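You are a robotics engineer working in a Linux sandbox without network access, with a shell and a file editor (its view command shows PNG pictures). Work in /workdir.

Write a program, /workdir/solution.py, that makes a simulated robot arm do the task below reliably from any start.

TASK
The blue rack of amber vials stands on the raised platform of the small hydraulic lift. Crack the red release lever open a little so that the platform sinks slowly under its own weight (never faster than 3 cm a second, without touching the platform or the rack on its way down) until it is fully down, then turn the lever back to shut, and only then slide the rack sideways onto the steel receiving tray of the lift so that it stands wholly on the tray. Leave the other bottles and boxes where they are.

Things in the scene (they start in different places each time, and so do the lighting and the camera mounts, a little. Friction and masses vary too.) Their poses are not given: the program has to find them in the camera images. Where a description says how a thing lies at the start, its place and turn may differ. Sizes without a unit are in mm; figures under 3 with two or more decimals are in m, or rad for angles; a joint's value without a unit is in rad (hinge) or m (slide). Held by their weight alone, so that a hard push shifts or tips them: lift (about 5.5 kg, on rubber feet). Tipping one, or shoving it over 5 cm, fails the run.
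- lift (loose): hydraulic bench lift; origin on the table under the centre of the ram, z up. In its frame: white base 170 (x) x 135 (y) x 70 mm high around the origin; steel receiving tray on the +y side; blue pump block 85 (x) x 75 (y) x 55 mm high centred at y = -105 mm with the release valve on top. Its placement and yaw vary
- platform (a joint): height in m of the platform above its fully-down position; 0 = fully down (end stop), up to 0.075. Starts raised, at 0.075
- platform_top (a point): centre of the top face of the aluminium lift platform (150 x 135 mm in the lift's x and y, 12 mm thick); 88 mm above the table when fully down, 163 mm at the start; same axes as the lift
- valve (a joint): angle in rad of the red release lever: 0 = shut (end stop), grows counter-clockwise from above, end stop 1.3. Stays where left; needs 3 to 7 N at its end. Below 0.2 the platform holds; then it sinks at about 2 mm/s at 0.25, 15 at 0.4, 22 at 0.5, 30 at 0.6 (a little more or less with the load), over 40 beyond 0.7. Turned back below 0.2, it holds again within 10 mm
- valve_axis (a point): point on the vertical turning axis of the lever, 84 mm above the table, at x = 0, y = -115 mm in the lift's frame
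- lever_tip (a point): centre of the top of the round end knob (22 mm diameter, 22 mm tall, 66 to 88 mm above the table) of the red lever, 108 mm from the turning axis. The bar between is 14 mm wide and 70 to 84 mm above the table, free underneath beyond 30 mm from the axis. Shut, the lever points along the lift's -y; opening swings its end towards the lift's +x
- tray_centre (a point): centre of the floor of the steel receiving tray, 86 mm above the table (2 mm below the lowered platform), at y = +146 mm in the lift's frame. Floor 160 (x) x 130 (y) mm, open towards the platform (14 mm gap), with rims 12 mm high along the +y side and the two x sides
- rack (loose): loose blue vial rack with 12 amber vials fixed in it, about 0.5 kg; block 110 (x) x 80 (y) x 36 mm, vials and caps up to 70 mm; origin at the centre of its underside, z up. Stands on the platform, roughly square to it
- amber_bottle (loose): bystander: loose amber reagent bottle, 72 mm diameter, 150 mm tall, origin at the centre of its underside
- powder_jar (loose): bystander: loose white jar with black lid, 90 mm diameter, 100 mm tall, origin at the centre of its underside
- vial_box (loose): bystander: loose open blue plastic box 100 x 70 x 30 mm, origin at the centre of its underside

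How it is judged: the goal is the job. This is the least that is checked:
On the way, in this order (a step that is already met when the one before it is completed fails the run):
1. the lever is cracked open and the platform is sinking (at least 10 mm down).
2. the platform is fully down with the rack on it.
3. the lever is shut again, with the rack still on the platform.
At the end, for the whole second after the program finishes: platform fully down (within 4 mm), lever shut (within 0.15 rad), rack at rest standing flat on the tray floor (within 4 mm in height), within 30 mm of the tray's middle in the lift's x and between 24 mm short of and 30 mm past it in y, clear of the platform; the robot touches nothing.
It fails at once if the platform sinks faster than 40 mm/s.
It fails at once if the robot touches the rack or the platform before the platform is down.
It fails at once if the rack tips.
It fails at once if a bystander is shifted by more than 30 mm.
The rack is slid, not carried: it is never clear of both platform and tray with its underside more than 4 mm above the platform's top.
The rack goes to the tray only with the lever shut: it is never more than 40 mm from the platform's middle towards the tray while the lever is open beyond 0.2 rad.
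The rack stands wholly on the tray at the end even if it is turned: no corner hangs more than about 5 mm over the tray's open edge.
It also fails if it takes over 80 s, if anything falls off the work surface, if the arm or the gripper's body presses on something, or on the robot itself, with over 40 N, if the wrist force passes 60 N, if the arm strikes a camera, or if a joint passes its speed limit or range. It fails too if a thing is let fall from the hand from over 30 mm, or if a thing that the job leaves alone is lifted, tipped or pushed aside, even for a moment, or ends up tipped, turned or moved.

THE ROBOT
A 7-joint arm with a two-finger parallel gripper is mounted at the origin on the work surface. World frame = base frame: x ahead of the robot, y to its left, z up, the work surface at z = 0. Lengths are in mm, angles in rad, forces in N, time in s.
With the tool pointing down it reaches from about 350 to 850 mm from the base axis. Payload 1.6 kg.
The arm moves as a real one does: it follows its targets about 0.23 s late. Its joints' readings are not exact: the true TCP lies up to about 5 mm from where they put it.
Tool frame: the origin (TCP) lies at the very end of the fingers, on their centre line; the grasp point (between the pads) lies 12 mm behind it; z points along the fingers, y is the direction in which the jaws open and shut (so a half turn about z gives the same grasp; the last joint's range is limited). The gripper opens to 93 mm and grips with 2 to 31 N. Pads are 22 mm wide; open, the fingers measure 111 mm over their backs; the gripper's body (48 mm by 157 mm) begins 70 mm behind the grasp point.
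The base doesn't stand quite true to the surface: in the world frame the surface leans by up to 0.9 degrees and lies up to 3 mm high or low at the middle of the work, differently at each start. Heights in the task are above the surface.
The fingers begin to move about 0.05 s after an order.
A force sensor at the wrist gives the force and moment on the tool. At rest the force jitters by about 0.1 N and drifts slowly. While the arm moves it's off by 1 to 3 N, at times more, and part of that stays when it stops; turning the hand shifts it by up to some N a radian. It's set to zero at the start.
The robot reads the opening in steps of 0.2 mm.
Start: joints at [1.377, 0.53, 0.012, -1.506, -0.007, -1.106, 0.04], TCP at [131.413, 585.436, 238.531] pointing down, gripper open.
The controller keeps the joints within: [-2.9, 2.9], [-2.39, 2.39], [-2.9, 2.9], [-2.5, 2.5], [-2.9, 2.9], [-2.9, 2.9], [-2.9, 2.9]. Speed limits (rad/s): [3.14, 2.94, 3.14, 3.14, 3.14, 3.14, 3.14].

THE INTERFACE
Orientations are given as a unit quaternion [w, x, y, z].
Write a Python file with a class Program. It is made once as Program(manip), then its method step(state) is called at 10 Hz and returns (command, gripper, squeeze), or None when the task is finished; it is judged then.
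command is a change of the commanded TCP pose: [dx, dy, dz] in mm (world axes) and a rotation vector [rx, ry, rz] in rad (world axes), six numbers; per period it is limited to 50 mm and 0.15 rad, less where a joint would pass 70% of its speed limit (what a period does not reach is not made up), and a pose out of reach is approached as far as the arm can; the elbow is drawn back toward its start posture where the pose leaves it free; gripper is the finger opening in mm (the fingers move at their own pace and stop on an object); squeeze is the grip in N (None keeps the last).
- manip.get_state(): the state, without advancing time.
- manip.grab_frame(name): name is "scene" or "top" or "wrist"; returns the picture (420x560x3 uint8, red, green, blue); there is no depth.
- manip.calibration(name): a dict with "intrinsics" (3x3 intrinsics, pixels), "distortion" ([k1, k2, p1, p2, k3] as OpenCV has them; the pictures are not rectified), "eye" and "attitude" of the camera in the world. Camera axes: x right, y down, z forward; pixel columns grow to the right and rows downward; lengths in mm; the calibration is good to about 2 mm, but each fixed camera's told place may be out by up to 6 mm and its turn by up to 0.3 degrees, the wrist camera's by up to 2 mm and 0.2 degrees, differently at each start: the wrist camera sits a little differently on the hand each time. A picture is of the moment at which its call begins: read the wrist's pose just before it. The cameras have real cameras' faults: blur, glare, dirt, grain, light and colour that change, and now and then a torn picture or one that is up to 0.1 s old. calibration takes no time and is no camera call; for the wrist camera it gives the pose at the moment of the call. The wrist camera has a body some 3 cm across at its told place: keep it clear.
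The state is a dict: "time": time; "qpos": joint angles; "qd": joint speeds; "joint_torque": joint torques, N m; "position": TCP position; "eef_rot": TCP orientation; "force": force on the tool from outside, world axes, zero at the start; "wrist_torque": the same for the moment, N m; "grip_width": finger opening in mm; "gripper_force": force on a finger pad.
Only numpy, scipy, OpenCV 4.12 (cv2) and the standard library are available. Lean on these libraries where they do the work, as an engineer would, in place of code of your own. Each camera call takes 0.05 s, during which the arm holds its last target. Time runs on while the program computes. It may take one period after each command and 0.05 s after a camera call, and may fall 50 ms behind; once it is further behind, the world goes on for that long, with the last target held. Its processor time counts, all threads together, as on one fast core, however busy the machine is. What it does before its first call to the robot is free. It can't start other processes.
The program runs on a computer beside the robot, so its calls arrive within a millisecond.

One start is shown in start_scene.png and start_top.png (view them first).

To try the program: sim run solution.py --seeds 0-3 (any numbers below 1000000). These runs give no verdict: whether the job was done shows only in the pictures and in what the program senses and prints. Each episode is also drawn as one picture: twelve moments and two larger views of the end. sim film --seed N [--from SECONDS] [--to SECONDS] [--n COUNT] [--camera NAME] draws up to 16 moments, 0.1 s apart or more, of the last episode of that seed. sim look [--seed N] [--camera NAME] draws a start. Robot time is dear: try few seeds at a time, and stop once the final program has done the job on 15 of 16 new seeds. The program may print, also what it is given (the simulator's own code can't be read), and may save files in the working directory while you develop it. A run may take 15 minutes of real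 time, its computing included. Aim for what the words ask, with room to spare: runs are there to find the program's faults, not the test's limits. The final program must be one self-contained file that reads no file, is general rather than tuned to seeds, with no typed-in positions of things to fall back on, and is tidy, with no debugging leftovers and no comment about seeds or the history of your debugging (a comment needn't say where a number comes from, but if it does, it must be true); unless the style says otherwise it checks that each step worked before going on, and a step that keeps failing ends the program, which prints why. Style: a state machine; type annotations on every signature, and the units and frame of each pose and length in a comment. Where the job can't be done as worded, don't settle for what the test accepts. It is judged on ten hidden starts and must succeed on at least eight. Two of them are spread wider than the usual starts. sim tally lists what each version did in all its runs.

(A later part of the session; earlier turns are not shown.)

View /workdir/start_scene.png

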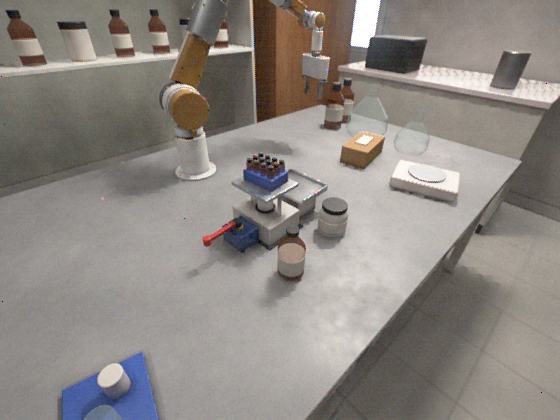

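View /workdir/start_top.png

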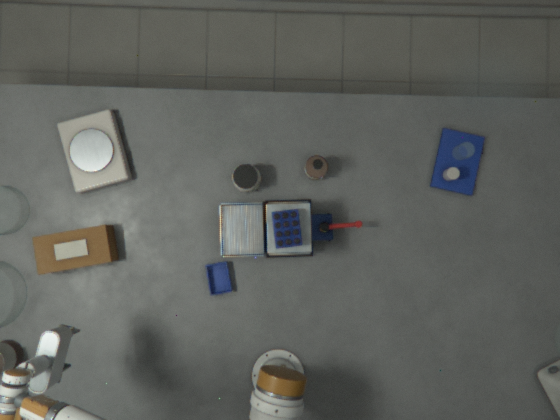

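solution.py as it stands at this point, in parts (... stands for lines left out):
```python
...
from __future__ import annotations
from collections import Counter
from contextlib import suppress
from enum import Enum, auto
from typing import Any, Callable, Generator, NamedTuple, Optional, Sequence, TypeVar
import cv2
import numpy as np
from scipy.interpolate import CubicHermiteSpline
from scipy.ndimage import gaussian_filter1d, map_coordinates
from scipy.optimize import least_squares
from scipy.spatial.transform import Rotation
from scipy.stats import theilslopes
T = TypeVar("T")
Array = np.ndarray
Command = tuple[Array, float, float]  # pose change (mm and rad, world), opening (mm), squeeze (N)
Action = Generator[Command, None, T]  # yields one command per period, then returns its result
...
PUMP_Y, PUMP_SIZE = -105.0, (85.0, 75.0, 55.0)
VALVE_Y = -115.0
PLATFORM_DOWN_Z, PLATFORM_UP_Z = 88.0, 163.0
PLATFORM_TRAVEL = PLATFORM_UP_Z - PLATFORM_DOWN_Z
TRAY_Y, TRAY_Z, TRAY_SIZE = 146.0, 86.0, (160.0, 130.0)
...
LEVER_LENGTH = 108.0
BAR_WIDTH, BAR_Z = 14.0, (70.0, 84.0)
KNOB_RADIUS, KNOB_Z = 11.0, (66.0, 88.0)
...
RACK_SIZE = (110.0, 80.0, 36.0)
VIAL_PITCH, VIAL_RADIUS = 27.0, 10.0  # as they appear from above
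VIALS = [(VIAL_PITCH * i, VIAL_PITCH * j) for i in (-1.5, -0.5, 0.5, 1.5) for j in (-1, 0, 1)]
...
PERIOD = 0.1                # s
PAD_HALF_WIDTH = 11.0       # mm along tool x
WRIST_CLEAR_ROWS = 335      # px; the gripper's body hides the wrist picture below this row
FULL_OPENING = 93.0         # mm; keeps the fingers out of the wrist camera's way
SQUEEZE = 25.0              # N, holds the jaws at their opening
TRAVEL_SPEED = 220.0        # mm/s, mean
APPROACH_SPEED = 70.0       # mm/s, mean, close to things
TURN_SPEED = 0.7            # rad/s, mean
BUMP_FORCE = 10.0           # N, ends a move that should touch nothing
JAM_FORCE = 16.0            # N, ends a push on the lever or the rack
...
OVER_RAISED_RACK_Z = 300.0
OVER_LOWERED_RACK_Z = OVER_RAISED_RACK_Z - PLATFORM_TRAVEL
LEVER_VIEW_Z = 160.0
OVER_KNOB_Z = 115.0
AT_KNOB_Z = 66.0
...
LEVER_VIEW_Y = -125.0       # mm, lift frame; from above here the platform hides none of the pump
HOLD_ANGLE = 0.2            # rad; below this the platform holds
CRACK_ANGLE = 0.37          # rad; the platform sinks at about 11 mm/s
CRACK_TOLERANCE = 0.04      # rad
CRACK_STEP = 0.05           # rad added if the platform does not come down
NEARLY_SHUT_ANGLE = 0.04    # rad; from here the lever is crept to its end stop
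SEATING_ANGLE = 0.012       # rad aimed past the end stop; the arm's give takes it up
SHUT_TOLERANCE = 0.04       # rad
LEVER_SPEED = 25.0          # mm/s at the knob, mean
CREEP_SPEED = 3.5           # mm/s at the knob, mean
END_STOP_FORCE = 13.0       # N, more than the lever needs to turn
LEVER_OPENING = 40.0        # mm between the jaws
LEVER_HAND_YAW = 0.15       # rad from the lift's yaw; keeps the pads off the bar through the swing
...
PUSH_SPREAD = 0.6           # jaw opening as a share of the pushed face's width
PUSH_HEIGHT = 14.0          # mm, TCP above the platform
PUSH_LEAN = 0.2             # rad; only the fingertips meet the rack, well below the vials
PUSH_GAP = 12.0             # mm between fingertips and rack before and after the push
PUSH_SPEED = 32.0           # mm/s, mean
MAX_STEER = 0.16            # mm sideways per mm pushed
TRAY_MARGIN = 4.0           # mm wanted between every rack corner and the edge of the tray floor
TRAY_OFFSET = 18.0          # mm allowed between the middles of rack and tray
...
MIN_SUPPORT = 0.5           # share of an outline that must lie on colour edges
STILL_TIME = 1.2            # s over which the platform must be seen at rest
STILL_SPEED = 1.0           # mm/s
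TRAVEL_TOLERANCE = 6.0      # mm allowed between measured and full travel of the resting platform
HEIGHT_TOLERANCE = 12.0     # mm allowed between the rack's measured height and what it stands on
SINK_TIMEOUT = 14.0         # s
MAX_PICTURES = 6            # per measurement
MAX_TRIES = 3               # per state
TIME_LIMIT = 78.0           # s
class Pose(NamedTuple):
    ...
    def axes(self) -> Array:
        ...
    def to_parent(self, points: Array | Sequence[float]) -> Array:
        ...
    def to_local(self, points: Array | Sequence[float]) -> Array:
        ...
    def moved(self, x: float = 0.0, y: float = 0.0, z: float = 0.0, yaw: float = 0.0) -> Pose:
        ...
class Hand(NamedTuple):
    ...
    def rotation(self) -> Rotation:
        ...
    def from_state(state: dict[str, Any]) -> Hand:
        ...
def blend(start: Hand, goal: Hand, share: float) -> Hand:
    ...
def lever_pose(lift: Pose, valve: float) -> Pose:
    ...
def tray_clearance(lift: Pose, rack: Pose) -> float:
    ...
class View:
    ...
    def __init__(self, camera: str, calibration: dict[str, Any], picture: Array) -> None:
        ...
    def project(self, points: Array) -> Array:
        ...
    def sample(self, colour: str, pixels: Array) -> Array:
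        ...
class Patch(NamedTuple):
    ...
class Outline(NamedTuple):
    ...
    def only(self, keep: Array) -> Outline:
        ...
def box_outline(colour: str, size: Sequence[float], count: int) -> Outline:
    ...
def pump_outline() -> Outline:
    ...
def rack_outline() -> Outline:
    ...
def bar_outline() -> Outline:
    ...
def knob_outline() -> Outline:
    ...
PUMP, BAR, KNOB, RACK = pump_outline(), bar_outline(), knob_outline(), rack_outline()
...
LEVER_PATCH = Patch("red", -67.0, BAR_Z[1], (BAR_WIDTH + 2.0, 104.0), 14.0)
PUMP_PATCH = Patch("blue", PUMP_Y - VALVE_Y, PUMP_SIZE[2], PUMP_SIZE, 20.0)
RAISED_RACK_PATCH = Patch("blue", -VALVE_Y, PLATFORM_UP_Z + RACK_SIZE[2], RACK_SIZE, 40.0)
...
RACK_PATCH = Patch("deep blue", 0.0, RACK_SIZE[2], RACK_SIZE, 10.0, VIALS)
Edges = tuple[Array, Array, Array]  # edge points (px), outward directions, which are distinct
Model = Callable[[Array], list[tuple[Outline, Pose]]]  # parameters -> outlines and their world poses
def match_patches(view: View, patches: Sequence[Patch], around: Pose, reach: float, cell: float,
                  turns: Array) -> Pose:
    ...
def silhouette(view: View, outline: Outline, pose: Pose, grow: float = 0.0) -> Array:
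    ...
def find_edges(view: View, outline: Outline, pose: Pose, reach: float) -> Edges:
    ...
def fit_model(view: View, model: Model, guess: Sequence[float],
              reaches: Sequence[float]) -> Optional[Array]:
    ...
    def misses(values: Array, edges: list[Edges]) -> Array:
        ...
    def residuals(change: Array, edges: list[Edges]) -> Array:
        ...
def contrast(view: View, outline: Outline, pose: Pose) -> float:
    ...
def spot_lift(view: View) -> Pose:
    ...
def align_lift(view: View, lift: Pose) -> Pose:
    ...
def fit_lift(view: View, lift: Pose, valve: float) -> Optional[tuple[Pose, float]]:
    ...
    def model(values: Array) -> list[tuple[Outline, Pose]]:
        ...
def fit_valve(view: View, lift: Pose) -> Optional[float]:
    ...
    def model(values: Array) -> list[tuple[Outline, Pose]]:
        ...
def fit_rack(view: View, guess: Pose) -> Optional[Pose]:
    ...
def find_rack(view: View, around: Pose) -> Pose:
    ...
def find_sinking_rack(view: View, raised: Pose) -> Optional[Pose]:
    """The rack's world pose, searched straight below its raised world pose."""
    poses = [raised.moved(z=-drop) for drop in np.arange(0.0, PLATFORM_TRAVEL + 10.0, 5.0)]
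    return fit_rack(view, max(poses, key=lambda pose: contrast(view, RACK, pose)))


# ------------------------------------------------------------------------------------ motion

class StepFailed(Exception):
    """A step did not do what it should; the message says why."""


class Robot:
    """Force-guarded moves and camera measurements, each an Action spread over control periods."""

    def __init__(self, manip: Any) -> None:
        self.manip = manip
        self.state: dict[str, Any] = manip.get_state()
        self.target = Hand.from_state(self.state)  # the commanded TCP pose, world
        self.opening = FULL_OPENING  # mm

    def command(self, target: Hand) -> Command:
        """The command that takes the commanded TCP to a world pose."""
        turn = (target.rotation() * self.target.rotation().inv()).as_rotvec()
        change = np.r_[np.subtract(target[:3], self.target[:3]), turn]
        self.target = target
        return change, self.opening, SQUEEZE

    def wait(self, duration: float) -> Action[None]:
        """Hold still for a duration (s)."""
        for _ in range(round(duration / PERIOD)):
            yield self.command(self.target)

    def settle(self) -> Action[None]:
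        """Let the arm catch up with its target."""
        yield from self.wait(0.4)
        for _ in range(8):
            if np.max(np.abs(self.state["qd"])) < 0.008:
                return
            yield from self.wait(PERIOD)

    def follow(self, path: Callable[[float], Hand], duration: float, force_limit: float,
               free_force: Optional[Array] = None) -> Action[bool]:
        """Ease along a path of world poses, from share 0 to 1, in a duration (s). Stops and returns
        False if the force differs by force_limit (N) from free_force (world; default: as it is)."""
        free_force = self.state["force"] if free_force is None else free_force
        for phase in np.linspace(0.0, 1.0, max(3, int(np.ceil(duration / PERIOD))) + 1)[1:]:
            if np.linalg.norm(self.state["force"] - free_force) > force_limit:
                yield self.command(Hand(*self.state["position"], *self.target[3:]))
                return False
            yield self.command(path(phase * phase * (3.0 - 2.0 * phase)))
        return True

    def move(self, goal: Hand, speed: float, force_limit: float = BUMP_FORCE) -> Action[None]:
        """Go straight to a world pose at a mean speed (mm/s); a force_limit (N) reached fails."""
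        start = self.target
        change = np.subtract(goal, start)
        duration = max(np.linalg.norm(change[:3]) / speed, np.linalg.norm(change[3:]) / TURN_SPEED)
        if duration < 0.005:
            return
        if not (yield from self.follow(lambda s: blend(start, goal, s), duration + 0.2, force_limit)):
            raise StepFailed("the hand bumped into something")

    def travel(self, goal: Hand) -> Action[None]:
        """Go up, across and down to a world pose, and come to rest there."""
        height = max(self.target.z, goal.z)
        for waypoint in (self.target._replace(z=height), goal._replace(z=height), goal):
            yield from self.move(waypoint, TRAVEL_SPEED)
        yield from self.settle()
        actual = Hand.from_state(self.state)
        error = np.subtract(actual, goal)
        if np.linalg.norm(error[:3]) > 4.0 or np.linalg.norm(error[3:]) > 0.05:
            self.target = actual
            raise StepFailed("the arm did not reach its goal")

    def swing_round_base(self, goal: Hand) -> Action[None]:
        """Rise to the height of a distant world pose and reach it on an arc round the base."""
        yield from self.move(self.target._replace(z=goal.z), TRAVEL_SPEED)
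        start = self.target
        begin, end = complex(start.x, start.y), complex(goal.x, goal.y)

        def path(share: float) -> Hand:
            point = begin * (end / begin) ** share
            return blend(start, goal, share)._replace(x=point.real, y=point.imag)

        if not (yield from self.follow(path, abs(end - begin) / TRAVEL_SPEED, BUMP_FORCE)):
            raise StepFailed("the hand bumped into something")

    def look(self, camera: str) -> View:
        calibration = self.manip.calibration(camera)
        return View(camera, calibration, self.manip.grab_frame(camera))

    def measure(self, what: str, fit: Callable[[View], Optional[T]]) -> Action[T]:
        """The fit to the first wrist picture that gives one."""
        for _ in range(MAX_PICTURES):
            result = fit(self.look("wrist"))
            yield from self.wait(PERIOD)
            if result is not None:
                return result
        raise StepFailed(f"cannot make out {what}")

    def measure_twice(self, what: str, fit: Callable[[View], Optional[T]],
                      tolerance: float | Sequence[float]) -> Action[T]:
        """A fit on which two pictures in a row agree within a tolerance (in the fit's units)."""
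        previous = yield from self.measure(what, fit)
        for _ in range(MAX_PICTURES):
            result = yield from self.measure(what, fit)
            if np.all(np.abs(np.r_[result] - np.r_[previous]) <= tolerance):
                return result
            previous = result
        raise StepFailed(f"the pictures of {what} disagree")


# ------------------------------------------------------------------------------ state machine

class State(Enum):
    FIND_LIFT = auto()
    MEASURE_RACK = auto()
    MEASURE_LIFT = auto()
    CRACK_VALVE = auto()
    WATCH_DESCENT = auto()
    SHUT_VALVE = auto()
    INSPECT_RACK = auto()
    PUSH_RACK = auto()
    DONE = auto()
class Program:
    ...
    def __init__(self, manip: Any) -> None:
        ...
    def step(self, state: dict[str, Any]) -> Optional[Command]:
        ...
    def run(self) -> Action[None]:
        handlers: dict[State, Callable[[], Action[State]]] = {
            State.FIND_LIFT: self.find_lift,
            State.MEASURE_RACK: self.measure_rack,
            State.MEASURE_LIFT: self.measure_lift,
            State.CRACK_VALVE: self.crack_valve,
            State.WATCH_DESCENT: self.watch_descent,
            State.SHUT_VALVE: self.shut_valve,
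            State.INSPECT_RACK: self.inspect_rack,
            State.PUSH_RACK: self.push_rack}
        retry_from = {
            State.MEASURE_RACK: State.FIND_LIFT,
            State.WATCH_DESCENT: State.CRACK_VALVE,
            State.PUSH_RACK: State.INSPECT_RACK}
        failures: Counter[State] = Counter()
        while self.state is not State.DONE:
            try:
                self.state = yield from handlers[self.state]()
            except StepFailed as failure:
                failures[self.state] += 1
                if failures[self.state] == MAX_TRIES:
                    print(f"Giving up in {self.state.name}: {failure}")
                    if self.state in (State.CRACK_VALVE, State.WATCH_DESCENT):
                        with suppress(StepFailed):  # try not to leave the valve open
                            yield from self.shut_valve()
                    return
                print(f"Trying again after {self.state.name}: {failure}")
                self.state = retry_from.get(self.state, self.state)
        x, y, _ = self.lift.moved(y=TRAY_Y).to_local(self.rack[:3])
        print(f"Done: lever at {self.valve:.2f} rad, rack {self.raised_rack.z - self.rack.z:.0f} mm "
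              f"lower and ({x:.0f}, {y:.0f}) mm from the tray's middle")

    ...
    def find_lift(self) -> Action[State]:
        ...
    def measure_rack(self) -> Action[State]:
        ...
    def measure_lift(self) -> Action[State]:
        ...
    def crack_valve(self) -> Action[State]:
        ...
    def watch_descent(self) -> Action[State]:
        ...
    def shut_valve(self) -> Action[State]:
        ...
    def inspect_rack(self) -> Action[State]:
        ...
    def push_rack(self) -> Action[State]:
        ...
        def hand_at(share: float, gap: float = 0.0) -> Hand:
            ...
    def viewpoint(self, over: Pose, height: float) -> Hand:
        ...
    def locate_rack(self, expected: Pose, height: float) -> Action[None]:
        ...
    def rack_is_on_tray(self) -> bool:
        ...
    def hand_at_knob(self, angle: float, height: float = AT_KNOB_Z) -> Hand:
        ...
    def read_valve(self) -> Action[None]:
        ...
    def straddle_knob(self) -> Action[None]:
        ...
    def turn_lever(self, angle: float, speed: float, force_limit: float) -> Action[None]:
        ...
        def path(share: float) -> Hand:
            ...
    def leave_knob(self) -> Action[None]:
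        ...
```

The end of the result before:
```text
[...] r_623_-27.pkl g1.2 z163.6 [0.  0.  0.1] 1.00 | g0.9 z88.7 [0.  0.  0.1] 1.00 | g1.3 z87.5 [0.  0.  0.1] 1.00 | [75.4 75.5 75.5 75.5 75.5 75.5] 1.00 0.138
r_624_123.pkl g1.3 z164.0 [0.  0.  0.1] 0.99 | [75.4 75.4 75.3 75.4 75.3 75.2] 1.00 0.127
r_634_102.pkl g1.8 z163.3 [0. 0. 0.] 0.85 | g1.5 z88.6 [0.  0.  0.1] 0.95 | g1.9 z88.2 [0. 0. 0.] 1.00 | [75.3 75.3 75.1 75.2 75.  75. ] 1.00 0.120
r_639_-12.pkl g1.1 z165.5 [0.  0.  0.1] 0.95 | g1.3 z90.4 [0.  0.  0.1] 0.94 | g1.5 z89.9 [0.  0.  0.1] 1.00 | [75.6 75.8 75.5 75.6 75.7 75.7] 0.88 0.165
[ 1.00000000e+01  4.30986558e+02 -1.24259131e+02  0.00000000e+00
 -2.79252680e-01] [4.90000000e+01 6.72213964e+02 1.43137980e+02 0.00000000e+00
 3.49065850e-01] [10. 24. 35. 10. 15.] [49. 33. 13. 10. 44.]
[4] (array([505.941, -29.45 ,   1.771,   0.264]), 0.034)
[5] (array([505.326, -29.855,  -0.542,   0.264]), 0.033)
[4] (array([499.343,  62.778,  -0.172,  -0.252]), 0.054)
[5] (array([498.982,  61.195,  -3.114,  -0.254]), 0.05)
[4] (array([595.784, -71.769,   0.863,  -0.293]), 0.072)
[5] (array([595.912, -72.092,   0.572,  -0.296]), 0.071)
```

```bash
cd /workdir; cat > t10.py <<'E'
import pickle,glob,numpy as np
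from solution import *
np.set_printoptions(precision=3,suppress=True,linewidth=220)
rng=np.random.default_rng(0)
for f in sorted(glob.glob('data/r_*')):
    log,tr,l,r=pickle.load(open(f,'rb'));l=Pose(*l)
    v=[View(*x[:3]) for x in log if x[4]=='MEASURE_LIFT'][0]
    R=[fit_lift(v,align_lift(v,lever_pose(l,0).moved(*rng.uniform(-1,1,4)*[25,25,8,.12]).moved(y=115)),0) for k in range(12)]
    print(f,sum(r is None for r in R),np.abs(np.array([np.r_[r[0]] for r in R if r])-l).max(0))
E
python3 t10.py; awk 'length>102' solution.py; sed -n '/^# -* motion/,$p' solution.py
```

```text
data/r_499_61.pkl 0 [1.065 0.479 2.689 0.002]
data/r_505_-30.pkl 0 [1.502 0.128 3.233 0.005]
data/r_511_-111.pkl 0 [1.155 0.121 3.875 0.005]
data/r_589_-10.pkl 0 [0.44  0.217 2.072 0.005]
data/r_596_-72.pkl 0 [0.145 0.256 1.056 0.006]
data/r_623_-27.pkl 0 [1.135 0.151 3.062 0.003]
data/r_624_123.pkl 0 [0.485 0.476 2.071 0.003]
data/r_634_102.pkl 0 [0.43  0.044 1.853 0.002]
data/r_639_-12.pkl 0 [1.3   0.333 0.358 0.002]
            lambda share: hand_at(0.0, PUSH_GAP * (1.0 - share)), 2 * PUSH_GAP / PUSH_SPEED, JAM_FORCE)
            raise StepFailed("the rack is not wholly on the tray" if unhindered else "the rack jammed")
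# ------------------------------------------------------------------------------------ motion

class StepFailed(Exception):
    """A step did not do what it should; the message says why."""


class Robot:
    """Force-guarded moves and camera measurements, each an Action spread over control periods."""

    def __init__(self, manip: Any) -> None:
        self.manip = manip
        self.state: dict[str, Any] = manip.get_state()
        self.target = Hand.from_state(self.state)  # the commanded TCP pose, world
        self.opening = FULL_OPENING  # mm

    def command(self, target: Hand) -> Command:
        """The command that takes the commanded TCP to a world pose."""
        turn = (target.rotation() * self.target.rotation().inv()).as_rotvec()
        change = np.r_[np.subtract(target[:3], self.target[:3]), turn]
        self.target = target
        return change, self.opening, SQUEEZE

    def wait(self, duration: float) -> Action[None]:
        """Hold still for a duration (s)."""
        for _ in range(round(duration / PERIOD)):
            yield self.command(self.target)

    def settle(self) -> Action[None]:
        """Let the arm catch up with its target."""
        yield from self.wait(0.4)
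        for _ in range(8):
            if np.max(np.abs(self.state["qd"])) < 0.008:
                return
            yield from self.wait(PERIOD)

    def follow(self, path: Callable[[float], Hand], duration: float, force_limit: float,
               free_force: Optional[Array] = None) -> Action[bool]:
        """Ease along a path of world poses, from share 0 to 1, in a duration (s). Stops and returns
        False if the force differs by force_limit (N) from free_force (world; default: as it is)."""
        free_force = self.state["force"] if free_force is None else free_force
        for phase in np.linspace(0.0, 1.0, max(3, int(np.ceil(duration / PERIOD))) + 1)[1:]:
            if np.linalg.norm(self.state["force"] - free_force) > force_limit:
                yield self.command(Hand(*self.state["position"], *self.target[3:]))
                return False
            yield self.command(path(phase * phase * (3.0 - 2.0 * phase)))
        return True

    def move(self, goal: Hand, speed: float, force_limit: float = BUMP_FORCE) -> Action[None]:
        """Go straight to a world pose at a mean speed (mm/s); a force_limit (N) reached fails."""
        start = self.target
        change = np.subtract(goal, start)
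        duration = max(np.linalg.norm(change[:3]) / speed, np.linalg.norm(change[3:]) / TURN_SPEED)
        if duration < 0.005:
            return
        if not (yield from self.follow(lambda s: blend(start, goal, s), duration + 0.2, force_limit)):
            raise StepFailed("the hand bumped into something")

    def travel(self, goal: Hand) -> Action[None]:
        """Go up, across and down to a world pose, and come to rest there."""
        height = max(self.target.z, goal.z)
        for waypoint in (self.target._replace(z=height), goal._replace(z=height), goal):
            yield from self.move(waypoint, TRAVEL_SPEED)
        yield from self.settle()
        actual = Hand.from_state(self.state)
        error = np.subtract(actual, goal)
        if np.linalg.norm(error[:3]) > 4.0 or np.linalg.norm(error[3:]) > 0.05:
            self.target = actual
            raise StepFailed("the arm did not reach its goal")

    def swing_round_base(self, goal: Hand) -> Action[None]:
        """Rise to the height of a distant world pose and reach it on an arc round the base."""
        yield from self.move(self.target._replace(z=goal.z), TRAVEL_SPEED)
        start = self.target
        begin, end = complex(start.x, start.y), complex(goal.x, goal.y)

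        def path(share: float) -> Hand:
            point = begin * (end / begin) ** share
            return blend(start, goal, share)._replace(x=point.real, y=point.imag)

        if not (yield from self.follow(path, abs(end - begin) / TRAVEL_SPEED, BUMP_FORCE)):
            raise StepFailed("the hand bumped into something")

    def look(self, camera: str) -> View:
        calibration = self.manip.calibration(camera)
        return View(camera, calibration, self.manip.grab_frame(camera))

    def measure(self, what: str, fit: Callable[[View], Optional[T]]) -> Action[T]:
        """The fit to the first wrist picture that gives one."""
        for _ in range(MAX_PICTURES):
            result = fit(self.look("wrist"))
            yield from self.wait(PERIOD)
            if result is not None:
                return result
        raise StepFailed(f"cannot make out {what}")

    def measure_twice(self, what: str, fit: Callable[[View], Optional[T]],
                      tolerance: float | Sequence[float]) -> Action[T]:
        """A fit on which two pictures in a row agree within a tolerance (in the fit's units)."""
        previous = yield from self.measure(what, fit)
        for _ in range(MAX_PICTURES):
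            result = yield from self.measure(what, fit)
            if np.all(np.abs(np.r_[result] - np.r_[previous]) <= tolerance):
                return result
            previous = result
        raise StepFailed(f"the pictures of {what} disagree")


# ------------------------------------------------------------------------------ state machine

class State(Enum):
    FIND_LIFT = auto()
    MEASURE_RACK = auto()
    MEASURE_LIFT = auto()
    CRACK_VALVE = auto()
    WATCH_DESCENT = auto()
    SHUT_VALVE = auto()
    INSPECT_RACK = auto()
    PUSH_RACK = auto()
    DONE = auto()


class Program:
    """Each state acts, checks the outcome, and returns the next state or raises StepFailed."""

    lift: Pose          # world
    raised_rack: Pose   # world, before the platform sinks
    rack: Pose          # world, as last seen or pushed
    free_force: Array   # N, world; the wrist force with the jaws clear of the knob

    def __init__(self, manip: Any) -> None:
        cv2.setNumThreads(1)
        self.robot = Robot(manip)
        self.valve = 0.0                # rad, as last seen or pushed
        self.jaws_angle = 0.0           # rad about the valve axis, of the middle of the jaws
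        self.crack_angle = CRACK_ANGLE  # rad
        self.state = State.FIND_LIFT
        self.machine = self.run()

    def step(self, state: dict[str, Any]) -> Optional[Command]:
        self.robot.state = state
        if state["time"] > TIME_LIMIT:
            print(f"Giving up: out of time in {self.state.name}")
            return None
        return next(self.machine, None)

    def run(self) -> Action[None]:
        handlers: dict[State, Callable[[], Action[State]]] = {
            State.FIND_LIFT: self.find_lift,
            State.MEASURE_RACK: self.measure_rack,
            State.MEASURE_LIFT: self.measure_lift,
            State.CRACK_VALVE: self.crack_valve,
            State.WATCH_DESCENT: self.watch_descent,
            State.SHUT_VALVE: self.shut_valve,
            State.INSPECT_RACK: self.inspect_rack,
            State.PUSH_RACK: self.push_rack}
        retry_from = {
            State.MEASURE_RACK: State.FIND_LIFT,
            State.WATCH_DESCENT: State.CRACK_VALVE,
            State.PUSH_RACK: State.INSPECT_RACK}
        failures: Counter[State] = Counter()
        while self.state is not State.DONE:
            try:
                self.state = yield from handlers[self.state]()
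            except StepFailed as failure:
                failures[self.state] += 1
                if failures[self.state] == MAX_TRIES:
                    print(f"Giving up in {self.state.name}: {failure}")
                    if self.state in (State.CRACK_VALVE, State.WATCH_DESCENT):
                        with suppress(StepFailed):  # try not to leave the valve open
                            yield from self.shut_valve()
                    return
                print(f"Trying again after {self.state.name}: {failure}")
                self.state = retry_from.get(self.state, self.state)
        x, y, _ = self.lift.moved(y=TRAY_Y).to_local(self.rack[:3])
        print(f"Done: lever at {self.valve:.2f} rad, rack {self.raised_rack.z - self.rack.z:.0f} mm "
              f"lower and ({x:.0f}, {y:.0f}) mm from the tray's middle")

    # States.

    def find_lift(self) -> Action[State]:
        """Find the lift from the top camera and bring the hand over it."""
        first = spot_lift(self.robot.look("top"))
        yield from self.robot.wait(PERIOD)
        self.lift = spot_lift(self.robot.look("top"))
        if np.linalg.norm(self.lift.to_local(first[:3])) > 15.0:
            raise StepFailed("the top camera's pictures of the lift disagree")
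        yield from self.robot.swing_round_base(self.viewpoint(self.lift, OVER_RAISED_RACK_Z))
        return State.MEASURE_RACK

    def measure_rack(self) -> Action[State]:
        """Measure the raised rack, as the reference for the platform's travel."""
        yield from self.locate_rack(self.lift.moved(z=PLATFORM_UP_Z), OVER_RAISED_RACK_Z)
        self.raised_rack = self.rack
        return State.MEASURE_LIFT

    def measure_lift(self) -> Action[State]:
        """Measure lift and lever from high over the pump block, then again from close by."""
        robot = self.robot
        yield from robot.travel(self.viewpoint(self.lift.moved(y=LEVER_VIEW_Y), OVER_RAISED_RACK_Z))
        lift, valve = yield from robot.measure(
            "the lift", lambda view: fit_lift(view, align_lift(view, self.lift), 0.0))
        yield from robot.travel(self.viewpoint(lift.moved(y=LEVER_VIEW_Y), LEVER_VIEW_Z))
        lift, valve = yield from robot.measure_twice(
            "the lift", lambda view: fit_lift(view, lift, valve), (1.5, 1.5, 1.5, 0.008, 0.015))
        rack_offset = lift.moved(z=PLATFORM_UP_Z).to_local(self.raised_rack[:3])
        on_platform = np.all(np.abs(rack_offset) < [40.0, 40.0, HEIGHT_TOLERANCE])
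        if not (on_platform and -SHUT_TOLERANCE < valve < HOLD_ANGLE):
            raise StepFailed("the measured lift, lever and rack do not fit together")
        self.lift, self.valve = lift, valve
        return State.CRACK_VALVE

    def crack_valve(self) -> Action[State]:
        """Turn the lever just far enough for the platform to sink slowly."""
        yield from self.straddle_knob()
        for _ in range(2):
            if abs(self.valve - self.crack_angle) > CRACK_TOLERANCE / 2:
                yield from self.turn_lever(self.crack_angle, LEVER_SPEED, JAM_FORCE)
        yield from self.leave_knob()
        if abs(self.valve - self.crack_angle) > CRACK_TOLERANCE:
            raise StepFailed(f"the lever is at {self.valve:.2f} rad, not {self.crack_angle:.2f}")
        return State.WATCH_DESCENT

    def watch_descent(self) -> Action[State]:
        """Watch the rack from above until it is at rest at the end of the platform's travel."""
        robot = self.robot
        robot.opening = FULL_OPENING
        yield from robot.travel(self.viewpoint(self.raised_rack, OVER_RAISED_RACK_Z))
        deadline = robot.state["time"] + SINK_TIMEOUT
        times: list[float] = []
        drops: list[float] = []  # mm below the raised pose
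        while robot.state["time"] < deadline:
            self.rack = yield from robot.measure(
                "the rack", lambda view: find_sinking_rack(view, self.raised_rack))
            times.append(robot.state["time"])
            drops.append(self.raised_rack.z - self.rack.z)
            first = np.searchsorted(times, times[-1] - STILL_TIME) - 1
            if first < 0 or abs(theilslopes(drops[first:], times[first:]).slope) > STILL_SPEED:
                continue
            if abs(np.median(drops[first:]) - PLATFORM_TRAVEL) < TRAVEL_TOLERANCE:
                return State.SHUT_VALVE
            if np.median(drops[first:]) < PLATFORM_TRAVEL / 2:
                break
        self.crack_angle += CRACK_STEP
        raise StepFailed(f"the platform sank {drops[-1]:.0f} mm, not {PLATFORM_TRAVEL:.0f}")

    def shut_valve(self) -> Action[State]:
        """Turn the lever back, creeping up to its end stop so as not to shove the lift."""
        yield from self.straddle_knob()
        if self.valve > NEARLY_SHUT_ANGLE:
            yield from self.turn_lever(NEARLY_SHUT_ANGLE, LEVER_SPEED, JAM_FORCE)
        yield from self.turn_lever(min(self.valve, 0.0) - SEATING_ANGLE, CREEP_SPEED, END_STOP_FORCE)
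        yield from self.leave_knob()
        if self.valve > SHUT_TOLERANCE:
            raise StepFailed(f"the lever is still {self.valve:.2f} rad open")
        return State.INSPECT_RACK

    def inspect_rack(self) -> Action[State]:
        """Measure the lowered rack and decide whether it needs a push."""
        yield from self.locate_rack(self.rack, OVER_LOWERED_RACK_Z)
        return State.DONE if self.rack_is_on_tray() else State.PUSH_RACK

    def push_rack(self) -> Action[State]:
        """Slide the rack along a gentle curve that ends square in the middle of the tray."""
        robot = self.robot
        x, y, _ = self.lift.to_local(self.rack[:3])  # mm, lift frame
        distance = TRAY_Y - y
        if distance < 5.0:
            raise StepFailed("the rack is badly placed on the tray, with no room to push it further")
        quarter_turns = round((self.rack.yaw - self.lift.yaw) / (np.pi / 2))
        face_turn = quarter_turns * np.pi / 2  # rad from the pushing direction to the rack's y
        width, depth = RACK_SIZE[quarter_turns % 2], RACK_SIZE[1 - quarter_turns % 2]  # mm
        behind = depth / 2 + PAD_HALF_WIDTH  # mm from the rack's centre back to the TCP
        sideways = np.clip(-x, -MAX_STEER * distance, MAX_STEER * distance)
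        track = CubicHermiteSpline([y, TRAY_Y], [x, x + sideways],  # lift x over lift y, mm
                                   [-np.tan(self.rack.yaw - face_turn - self.lift.yaw), 0.0])
        floor = (self.rack.z - self.lift.z + PLATFORM_DOWN_Z) / 2  # mm, lift frame

        def hand_at(share: float, gap: float = 0.0) -> Hand:
            along = y + share * distance
            centre = self.lift.moved(float(track(along)), along, floor, -np.arctan(track(along, 1)))
            return Hand(*centre.moved(y=-behind - gap, z=PUSH_HEIGHT), PUSH_LEAN)

        robot.opening = PUSH_SPREAD * width
        start = hand_at(0.0, PUSH_GAP)
        yield from robot.travel(start._replace(z=robot.target.z))
        yield from robot.move(start, APPROACH_SPEED)
        unhindered = yield from robot.follow(
            lambda share: hand_at(0.0, PUSH_GAP * (1.0 - share)), 2 * PUSH_GAP / PUSH_SPEED, JAM_FORCE)
        if unhindered:
            unhindered = yield from robot.follow(hand_at, distance / PUSH_SPEED, JAM_FORCE)
        yield from robot.settle()
        fingers = Pose(*robot.target[:4])
        self.rack = fingers.moved(y=behind, z=-PUSH_HEIGHT, yaw=face_turn)
        yield from robot.move(Hand(*fingers.moved(y=-PUSH_GAP), PUSH_LEAN), PUSH_SPEED, np.inf)
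        yield from self.locate_rack(self.rack, OVER_LOWERED_RACK_Z)
        if not self.rack_is_on_tray():
            raise StepFailed("the rack is not wholly on the tray" if unhindered else "the rack jammed")
        return State.DONE

    # Parts shared by the states.

    def viewpoint(self, over: Pose, height: float) -> Hand:
        """The world TCP pose, square to the lift and at a height (mm) in its frame, that puts the
        wrist camera straight above a world pose."""
        robot = self.robot
        state, eye = robot.manip.get_state(), robot.manip.calibration("wrist")["eye"]
        tool = Rotation.from_quat(state["eef_rot"], scalar_first=True)
        hand = Hand(over.x, over.y, self.lift.z + height, self.lift.yaw)
        offset = (hand.rotation() * tool.inv()).apply(eye - state["position"])
        return hand._replace(x=over.x - offset[0], y=over.y - offset[1])

    def locate_rack(self, expected: Pose, height: float) -> Action[None]:
        """Find the rack near a world pose, then measure it from straight above, where the vials
        hide the least of its edges. The TCP is held at a height (mm) in the lift frame."""
        robot = self.robot
        yield from robot.move(robot.target._replace(z=self.lift.z + height), TRAVEL_SPEED)
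        robot.opening = FULL_OPENING
        yield from robot.travel(self.viewpoint(expected, height))
        rough = yield from robot.measure("the rack", lambda view: find_rack(view, expected))
        if np.hypot(rough.x - expected.x, rough.y - expected.y) > 6.0:
            yield from robot.travel(self.viewpoint(rough, height))
        self.rack = yield from robot.measure_twice(
            "the rack", lambda view: fit_rack(view, find_rack(view, rough)), (1.0, 1.0, 1.5, 0.02))

    def rack_is_on_tray(self) -> bool:
        """Whether the rack, as last seen, stands well inside the tray."""
        x, y, z = self.lift.moved(y=TRAY_Y, z=TRAY_Z).to_local(self.rack[:3])
        return (tray_clearance(self.lift, self.rack) > TRAY_MARGIN
                and np.hypot(x, y) < TRAY_OFFSET and abs(z) < HEIGHT_TOLERANCE)

    def hand_at_knob(self, angle: float, height: float = AT_KNOB_Z) -> Hand:
        """The world TCP pose that centres the jaws on the knob of a lever at an angle (rad), at a
        height (mm) in the lift frame."""
        knob = lever_pose(self.lift, angle).to_parent([0.0, -LEVER_LENGTH, height])
        return Hand(*knob, self.lift.yaw + LEVER_HAND_YAW)

    def read_valve(self) -> Action[None]:
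        self.valve = yield from self.robot.measure_twice(
            "the lever", lambda view: fit_valve(view, self.lift), 0.015)

    def straddle_knob(self) -> Action[None]:
        """Lower the part-open jaws round the knob without touching it."""
        robot = self.robot
        if robot.target.z < self.lift.z + KNOB_Z[1]:
            yield from self.leave_knob()
        robot.opening = LEVER_OPENING
        self.jaws_angle = self.valve
        yield from robot.travel(self.hand_at_knob(self.valve, OVER_KNOB_Z))
        yield from self.read_valve()
        if abs(self.valve - self.jaws_angle) > CRACK_TOLERANCE:
            raise StepFailed("the lever is not where it was last seen")
        yield from robot.move(self.hand_at_knob(self.jaws_angle), APPROACH_SPEED)
        yield from robot.settle()
        self.free_force = robot.state["force"]

    def turn_lever(self, angle: float, speed: float, force_limit: float) -> Action[None]:
        """Push the straddled knob towards an angle (rad) at a mean speed (mm/s), stopping early at
        force_limit (N), and see where the lever has got to."""
        play = (LEVER_OPENING / 2 - KNOB_RADIUS) / LEVER_LENGTH  # rad before a pad meets the knob
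        start, direction = self.jaws_angle, np.sign(angle - self.valve)
        lead = max(play, direction * (start - self.valve))  # more if the arm has given under load
        swing = angle + direction * lead - start

        def path(share: float) -> Hand:
            self.jaws_angle = start + share * swing
            return self.hand_at_knob(self.jaws_angle)

        yield from self.robot.follow(path, abs(swing) * LEVER_LENGTH / speed, force_limit,
                                     self.free_force)
        yield from self.robot.settle()
        self.valve = self.jaws_angle - direction * lead  # stands if the lever cannot be seen
        yield from self.read_valve()

    def leave_knob(self) -> Action[None]:
        """Take the pad off the knob, then lift the jaws clear."""
        yield from self.robot.move(self.hand_at_knob(self.valve), APPROACH_SPEED, np.inf)
        yield from self.robot.move(self.hand_at_knob(self.valve, OVER_KNOB_Z), APPROACH_SPEED,
                                   JAM_FORCE)
```

```bash
cd /workdir; python3 - <<'E'
s=open('solution.py').read()
def rep(a,b):
    global s
    assert s.count(a)==1,a
    s=s.replace(a,b)
rep('''            if first < 0 or abs(theilslopes(drops[first:], times[first:]).slope) > STILL_SPEED:
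                continue
''','''            if first < 0:
                continue
            speed = abs(theilslopes(drops[first:], times[first:]).slope)  # mm/s
            self.sink_speed = max(self.sink_speed, speed)
            if speed > STILL_SPEED:
                continue
''')
rep('''        self.state = State.FIND_LIFT
''','''        self.sink_speed = 0.0           # mm/s, the fastest seen
        self.state = State.FIND_LIFT
''')
a=s.index('        print(f"Done');b=s.index("\n    # States.")
s=s[:a]+'''        print(f"Done: sank {self.raised_rack.z - self.rack.z:.0f} mm at {self.sink_speed:.0f} mm/s, "
              f"lever at {self.valve:.2f} rad, rack ({x:.0f}, {y:.0f}) mm from the tray's middle")
'''+s[b:]
rep('''robot.follow(
            lambda share: hand_at(0.0, PUSH_GAP * (1.0 - share)), 2 * PUSH_GAP / PUSH_SPEED, JAM_FORCE)''','''robot.follow(lambda share: hand_at(0.0, PUSH_GAP * (1.0 - share)),
                                             2 * PUSH_GAP / PUSH_SPEED, JAM_FORCE)''')
rep("the rack is not wholly on the tray","the rack is not well on the tray")
open('solution.py','w').write(s)
E
sim run solution.py --seeds 100-107
```

```text
seed 100: ran (53.23 s, 0.08 s of it while the program computed)
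  peaks (forces smoothed over 0.04 s; joint_speed as a share of its limit): {'wrist_N': 11.38, 'joint_speed': 0.21}
  printed:
    Done: sank 76 mm at 9 mm/s, lever at 0.00 rad, rack (-0, -1) mm from the tray's middle
seed 101: ran (54.66 s, 0.06 s of it while the program computed)
  peaks (forces smoothed over 0.04 s; joint_speed as a share of its limit): {'wrist_N': 11.49, 'joint_speed': 0.25}
  printed:
    Done: sank 78 mm at 8 mm/s, lever at -0.00 rad, rack (-0, -1) mm from the tray's middle
seed 102: ran (52.31 s, 0.06 s of it while the program computed)
  peaks (forces smoothed over 0.04 s; joint_speed as a share of its limit): {'wrist_N': 9.96, 'joint_speed': 0.21}
  printed:
    Done: sank 75 mm at 10 mm/s, lever at -0.01 rad, rack (-0, 1) mm from the tray's middle
seed 103: ran (51.2 s, 0.05 s of it while the program computed)
  peaks (forces smoothed over 0.04 s; joint_speed as a share of its limit): {'wrist_N': 8.91, 'joint_speed': 0.25}
  printed:
    Done: sank 77 mm at 10 mm/s, lever at -0.00 rad, rack (-0, -1) mm from the tray's middle
seed 104: ran (51.24 s, 0.09 s of it while the program computed)
  peaks (forces smoothed over 0.04 s; joint_speed as a share of its limit): {'wrist_N': 9.73, 'joint_speed': 0.21}
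  printed:
    Done: sank 75 mm at 10 mm/s, lever at -0.00 rad, rack (-1, -0) mm from the tray's middle
seed 105: ran (51.4 s)
  peaks (forces smoothed over 0.04 s; joint_speed as a share of its limit): {'wrist_N': 11.2, 'joint_speed': 0.24}
  printed:
    Done: sank 76 mm at 13 mm/s, lever at -0.00 rad, rack (-0, 1) mm from the tray's middle
seed 106: ran (54.65 s)
  peaks (forces smoothed over 0.04 s; joint_speed as a share of its limit): {'wrist_N': 9.4, 'joint_speed': 0.24}
  printed:
    Done: sank 75 mm at 10 mm/s, lever at -0.00 rad, rack (-0, 0) mm from the tray's middle
seed 107: ran (51.25 s, 0.05 s of it while the program computed)
  peaks (forces smoothed over 0.04 s; joint_speed as a share of its limit): {'wrist_N': 11.45, 'joint_speed': 0.23}
  printed:
    Done: sank 77 mm at 10 mm/s, lever at -0.00 rad, rack (-0, 1) mm from the tray's middle
seed 100 drawn, picture: /workdir/pics/film_22_100.png
seed 101 drawn, picture: /workdir/pics/film_22_101.png
seed 102 drawn, picture: /workdir/pics/film_22_102.png
seed 103 drawn, picture: /workdir/pics/film_22_103.png
seed 104 drawn, picture: /workdir/pics/film_22_104.png
seed 105 drawn, picture: /workdir/pics/film_22_105.png
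seed 106 drawn, picture: /workdir/pics/film_22_106.png
seed 107 drawn, picture: /workdir/pics/film_22_107.png
8 run
```

```bash
cd /workdir; sim run solution.py --seeds 108-115 | grep -v drawn; python3 -c "
import cv2,numpy as np,glob
im=[cv2.resize(cv2.imread(glob.glob(f'pics/film_*_{s}.png')[0])[675:],(640,240),interpolation=cv2.INTER_AREA) for s in range(100,116)]
im+=[im[0]*0]*2
cv2.imwrite('m.png',np.vstack([np.hstack(im[i*3:i*3+3]) for i in range(6)]))"; sim tally
```

View /workdir/m.png

```text
seed 108: ran (54.2 s)
  peaks (forces smoothed over 0.04 s; joint_speed as a share of its limit): {'wrist_N': 11.02, 'joint_speed': 0.22}
  printed:
    Done: sank 75 mm at 8 mm/s, lever at -0.00 rad, rack (-0, -1) mm from the tray's middle
seed 109: ran (52.6 s)
  peaks (forces smoothed over 0.04 s; joint_speed as a share of its limit): {'wrist_N': 13.02, 'joint_speed': 0.2}
  printed:
    Done: sank 79 mm at 12 mm/s, lever at 0.00 rad, rack (-0, 1) mm from the tray's middle
seed 110: ran (52.25 s)
  peaks (forces smoothed over 0.04 s; joint_speed as a share of its limit): {'wrist_N': 12.16, 'joint_speed': 0.24}
  printed:
    Done: sank 75 mm at 10 mm/s, lever at -0.00 rad, rack (-0, -1) mm from the tray's middle
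seed 111: ran (50.7 s, 0.05 s of it while the program computed)
  peaks (forces smoothed over 0.04 s; joint_speed as a share of its limit): {'wrist_N': 11.88, 'joint_speed': 0.23}
  printed:
    Done: sank 77 mm at 11 mm/s, lever at -0.00 rad, rack (-0, -0) mm from the tray's middle
seed 112: ran (53.92 s, 0.12 s of it while the program computed)
  peaks (forces smoothed over 0.04 s; joint_speed as a share of its limit): {'wrist_N': 10.81, 'joint_speed': 0.23}
  printed:
    Done: sank 77 mm at 9 mm/s, lever at -0.00 rad, rack (-1, 1) mm from the tray's middle
seed 113: ran (51.13 s, 0.28 s of it while the program computed)
  peaks (forces smoothed over 0.04 s; joint_speed as a share of its limit): {'wrist_N': 9.44, 'joint_speed': 0.25}
  printed:
    Done: sank 76 mm at 12 mm/s, lever at -0.00 rad, rack (-0, 2) mm from the tray's middle
seed 114: ran (54.17 s, 0.17 s of it while the program computed)
  peaks (forces smoothed over 0.04 s; joint_speed as a share of its limit): {'wrist_N': 9.17, 'joint_speed': 0.26}
  printed:
    Done: sank 78 mm at 10 mm/s, lever at -0.00 rad, rack (-0, 0) mm from the tray's middle
seed 115: ran (51.9 s, 0.05 s of it while the program computed)
  peaks (forces smoothed over 0.04 s; joint_speed as a share of its limit): {'wrist_N': 10.16, 'joint_speed': 0.24}
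  printed:
    Done: sank 77 mm at 12 mm/s, lever at -0.00 rad, rack (-0, 1) mm from the tray's middle
8 run
version 1, probe0.py: 1 runs, on seeds 0; peak wrist force 0 N, highest fall 0 mm, largest shift of a thing to be left alone 0 mm
version 2, probe1.py: 3 runs, on seeds 0-2; peak wrist force 1 N, highest fall 0 mm, largest shift of a thing to be left alone 0 mm
version 3, dbg.py: 2 runs, on seeds 0-1; peak wrist force 10 N, highest fall 0 mm, largest shift of a thing to be left alone 0 mm
version 4, dbg.py: 4 runs, on seeds 2-5; peak wrist force 18 N, highest fall 0 mm, largest shift of a thing to be left alone 0 mm
version 5, dbg.py: 4 runs, on seeds 2,15,27,35; peak wrist force 11 N, highest fall 0 mm, largest shift of a thing to be left alone 0 mm
version 6, solution.py as it stands: 16 runs, on seeds 100-115; peak wrist force 13 N, highest fall 0 mm, largest shift of a thing to be left alone 0 mm
```

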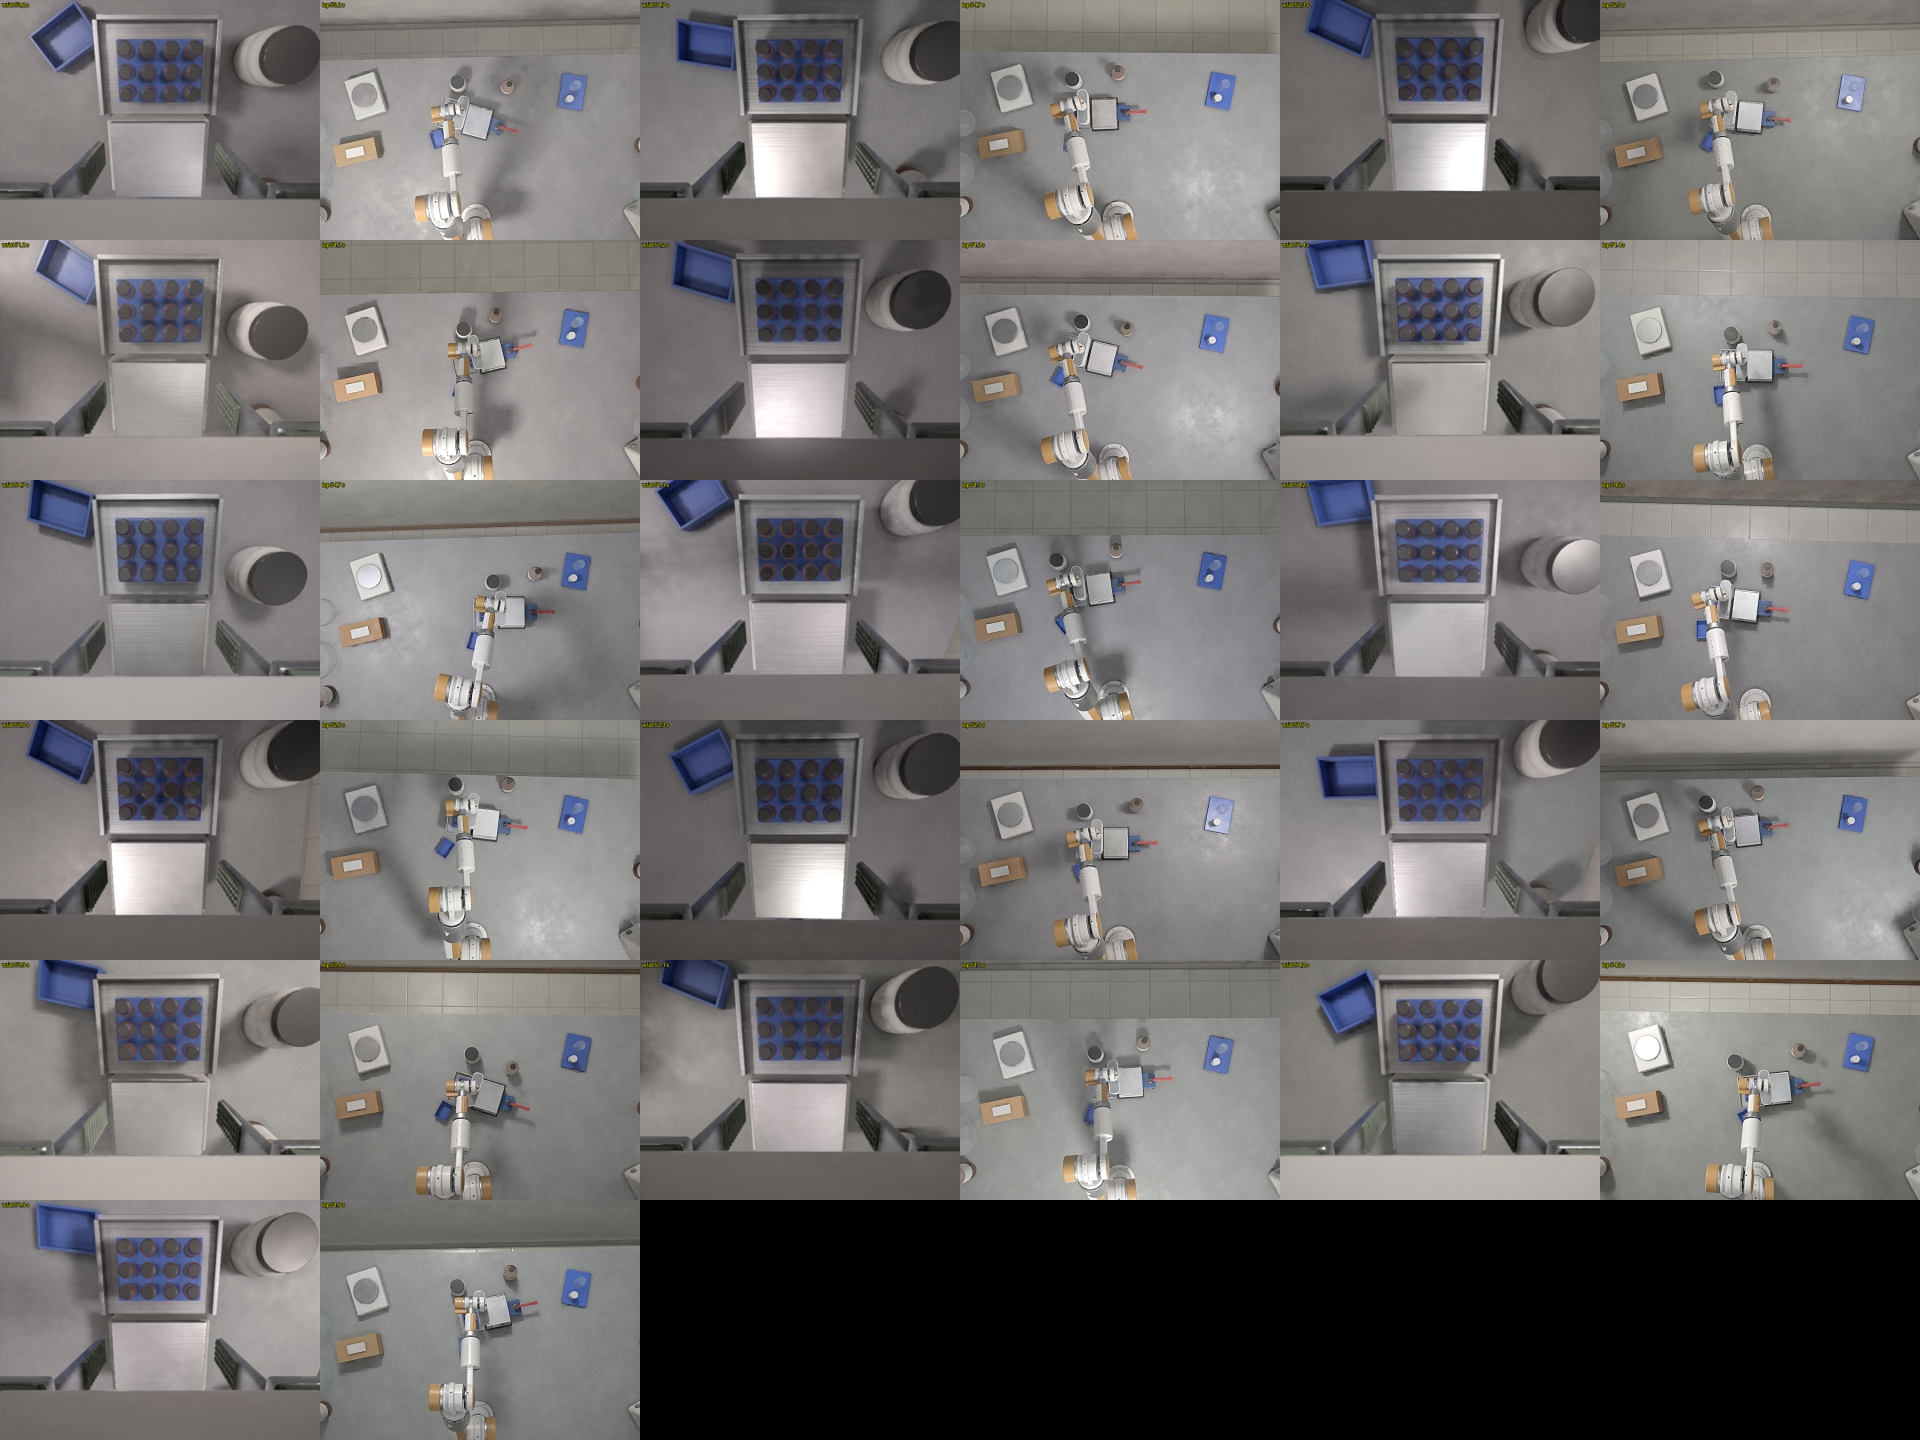

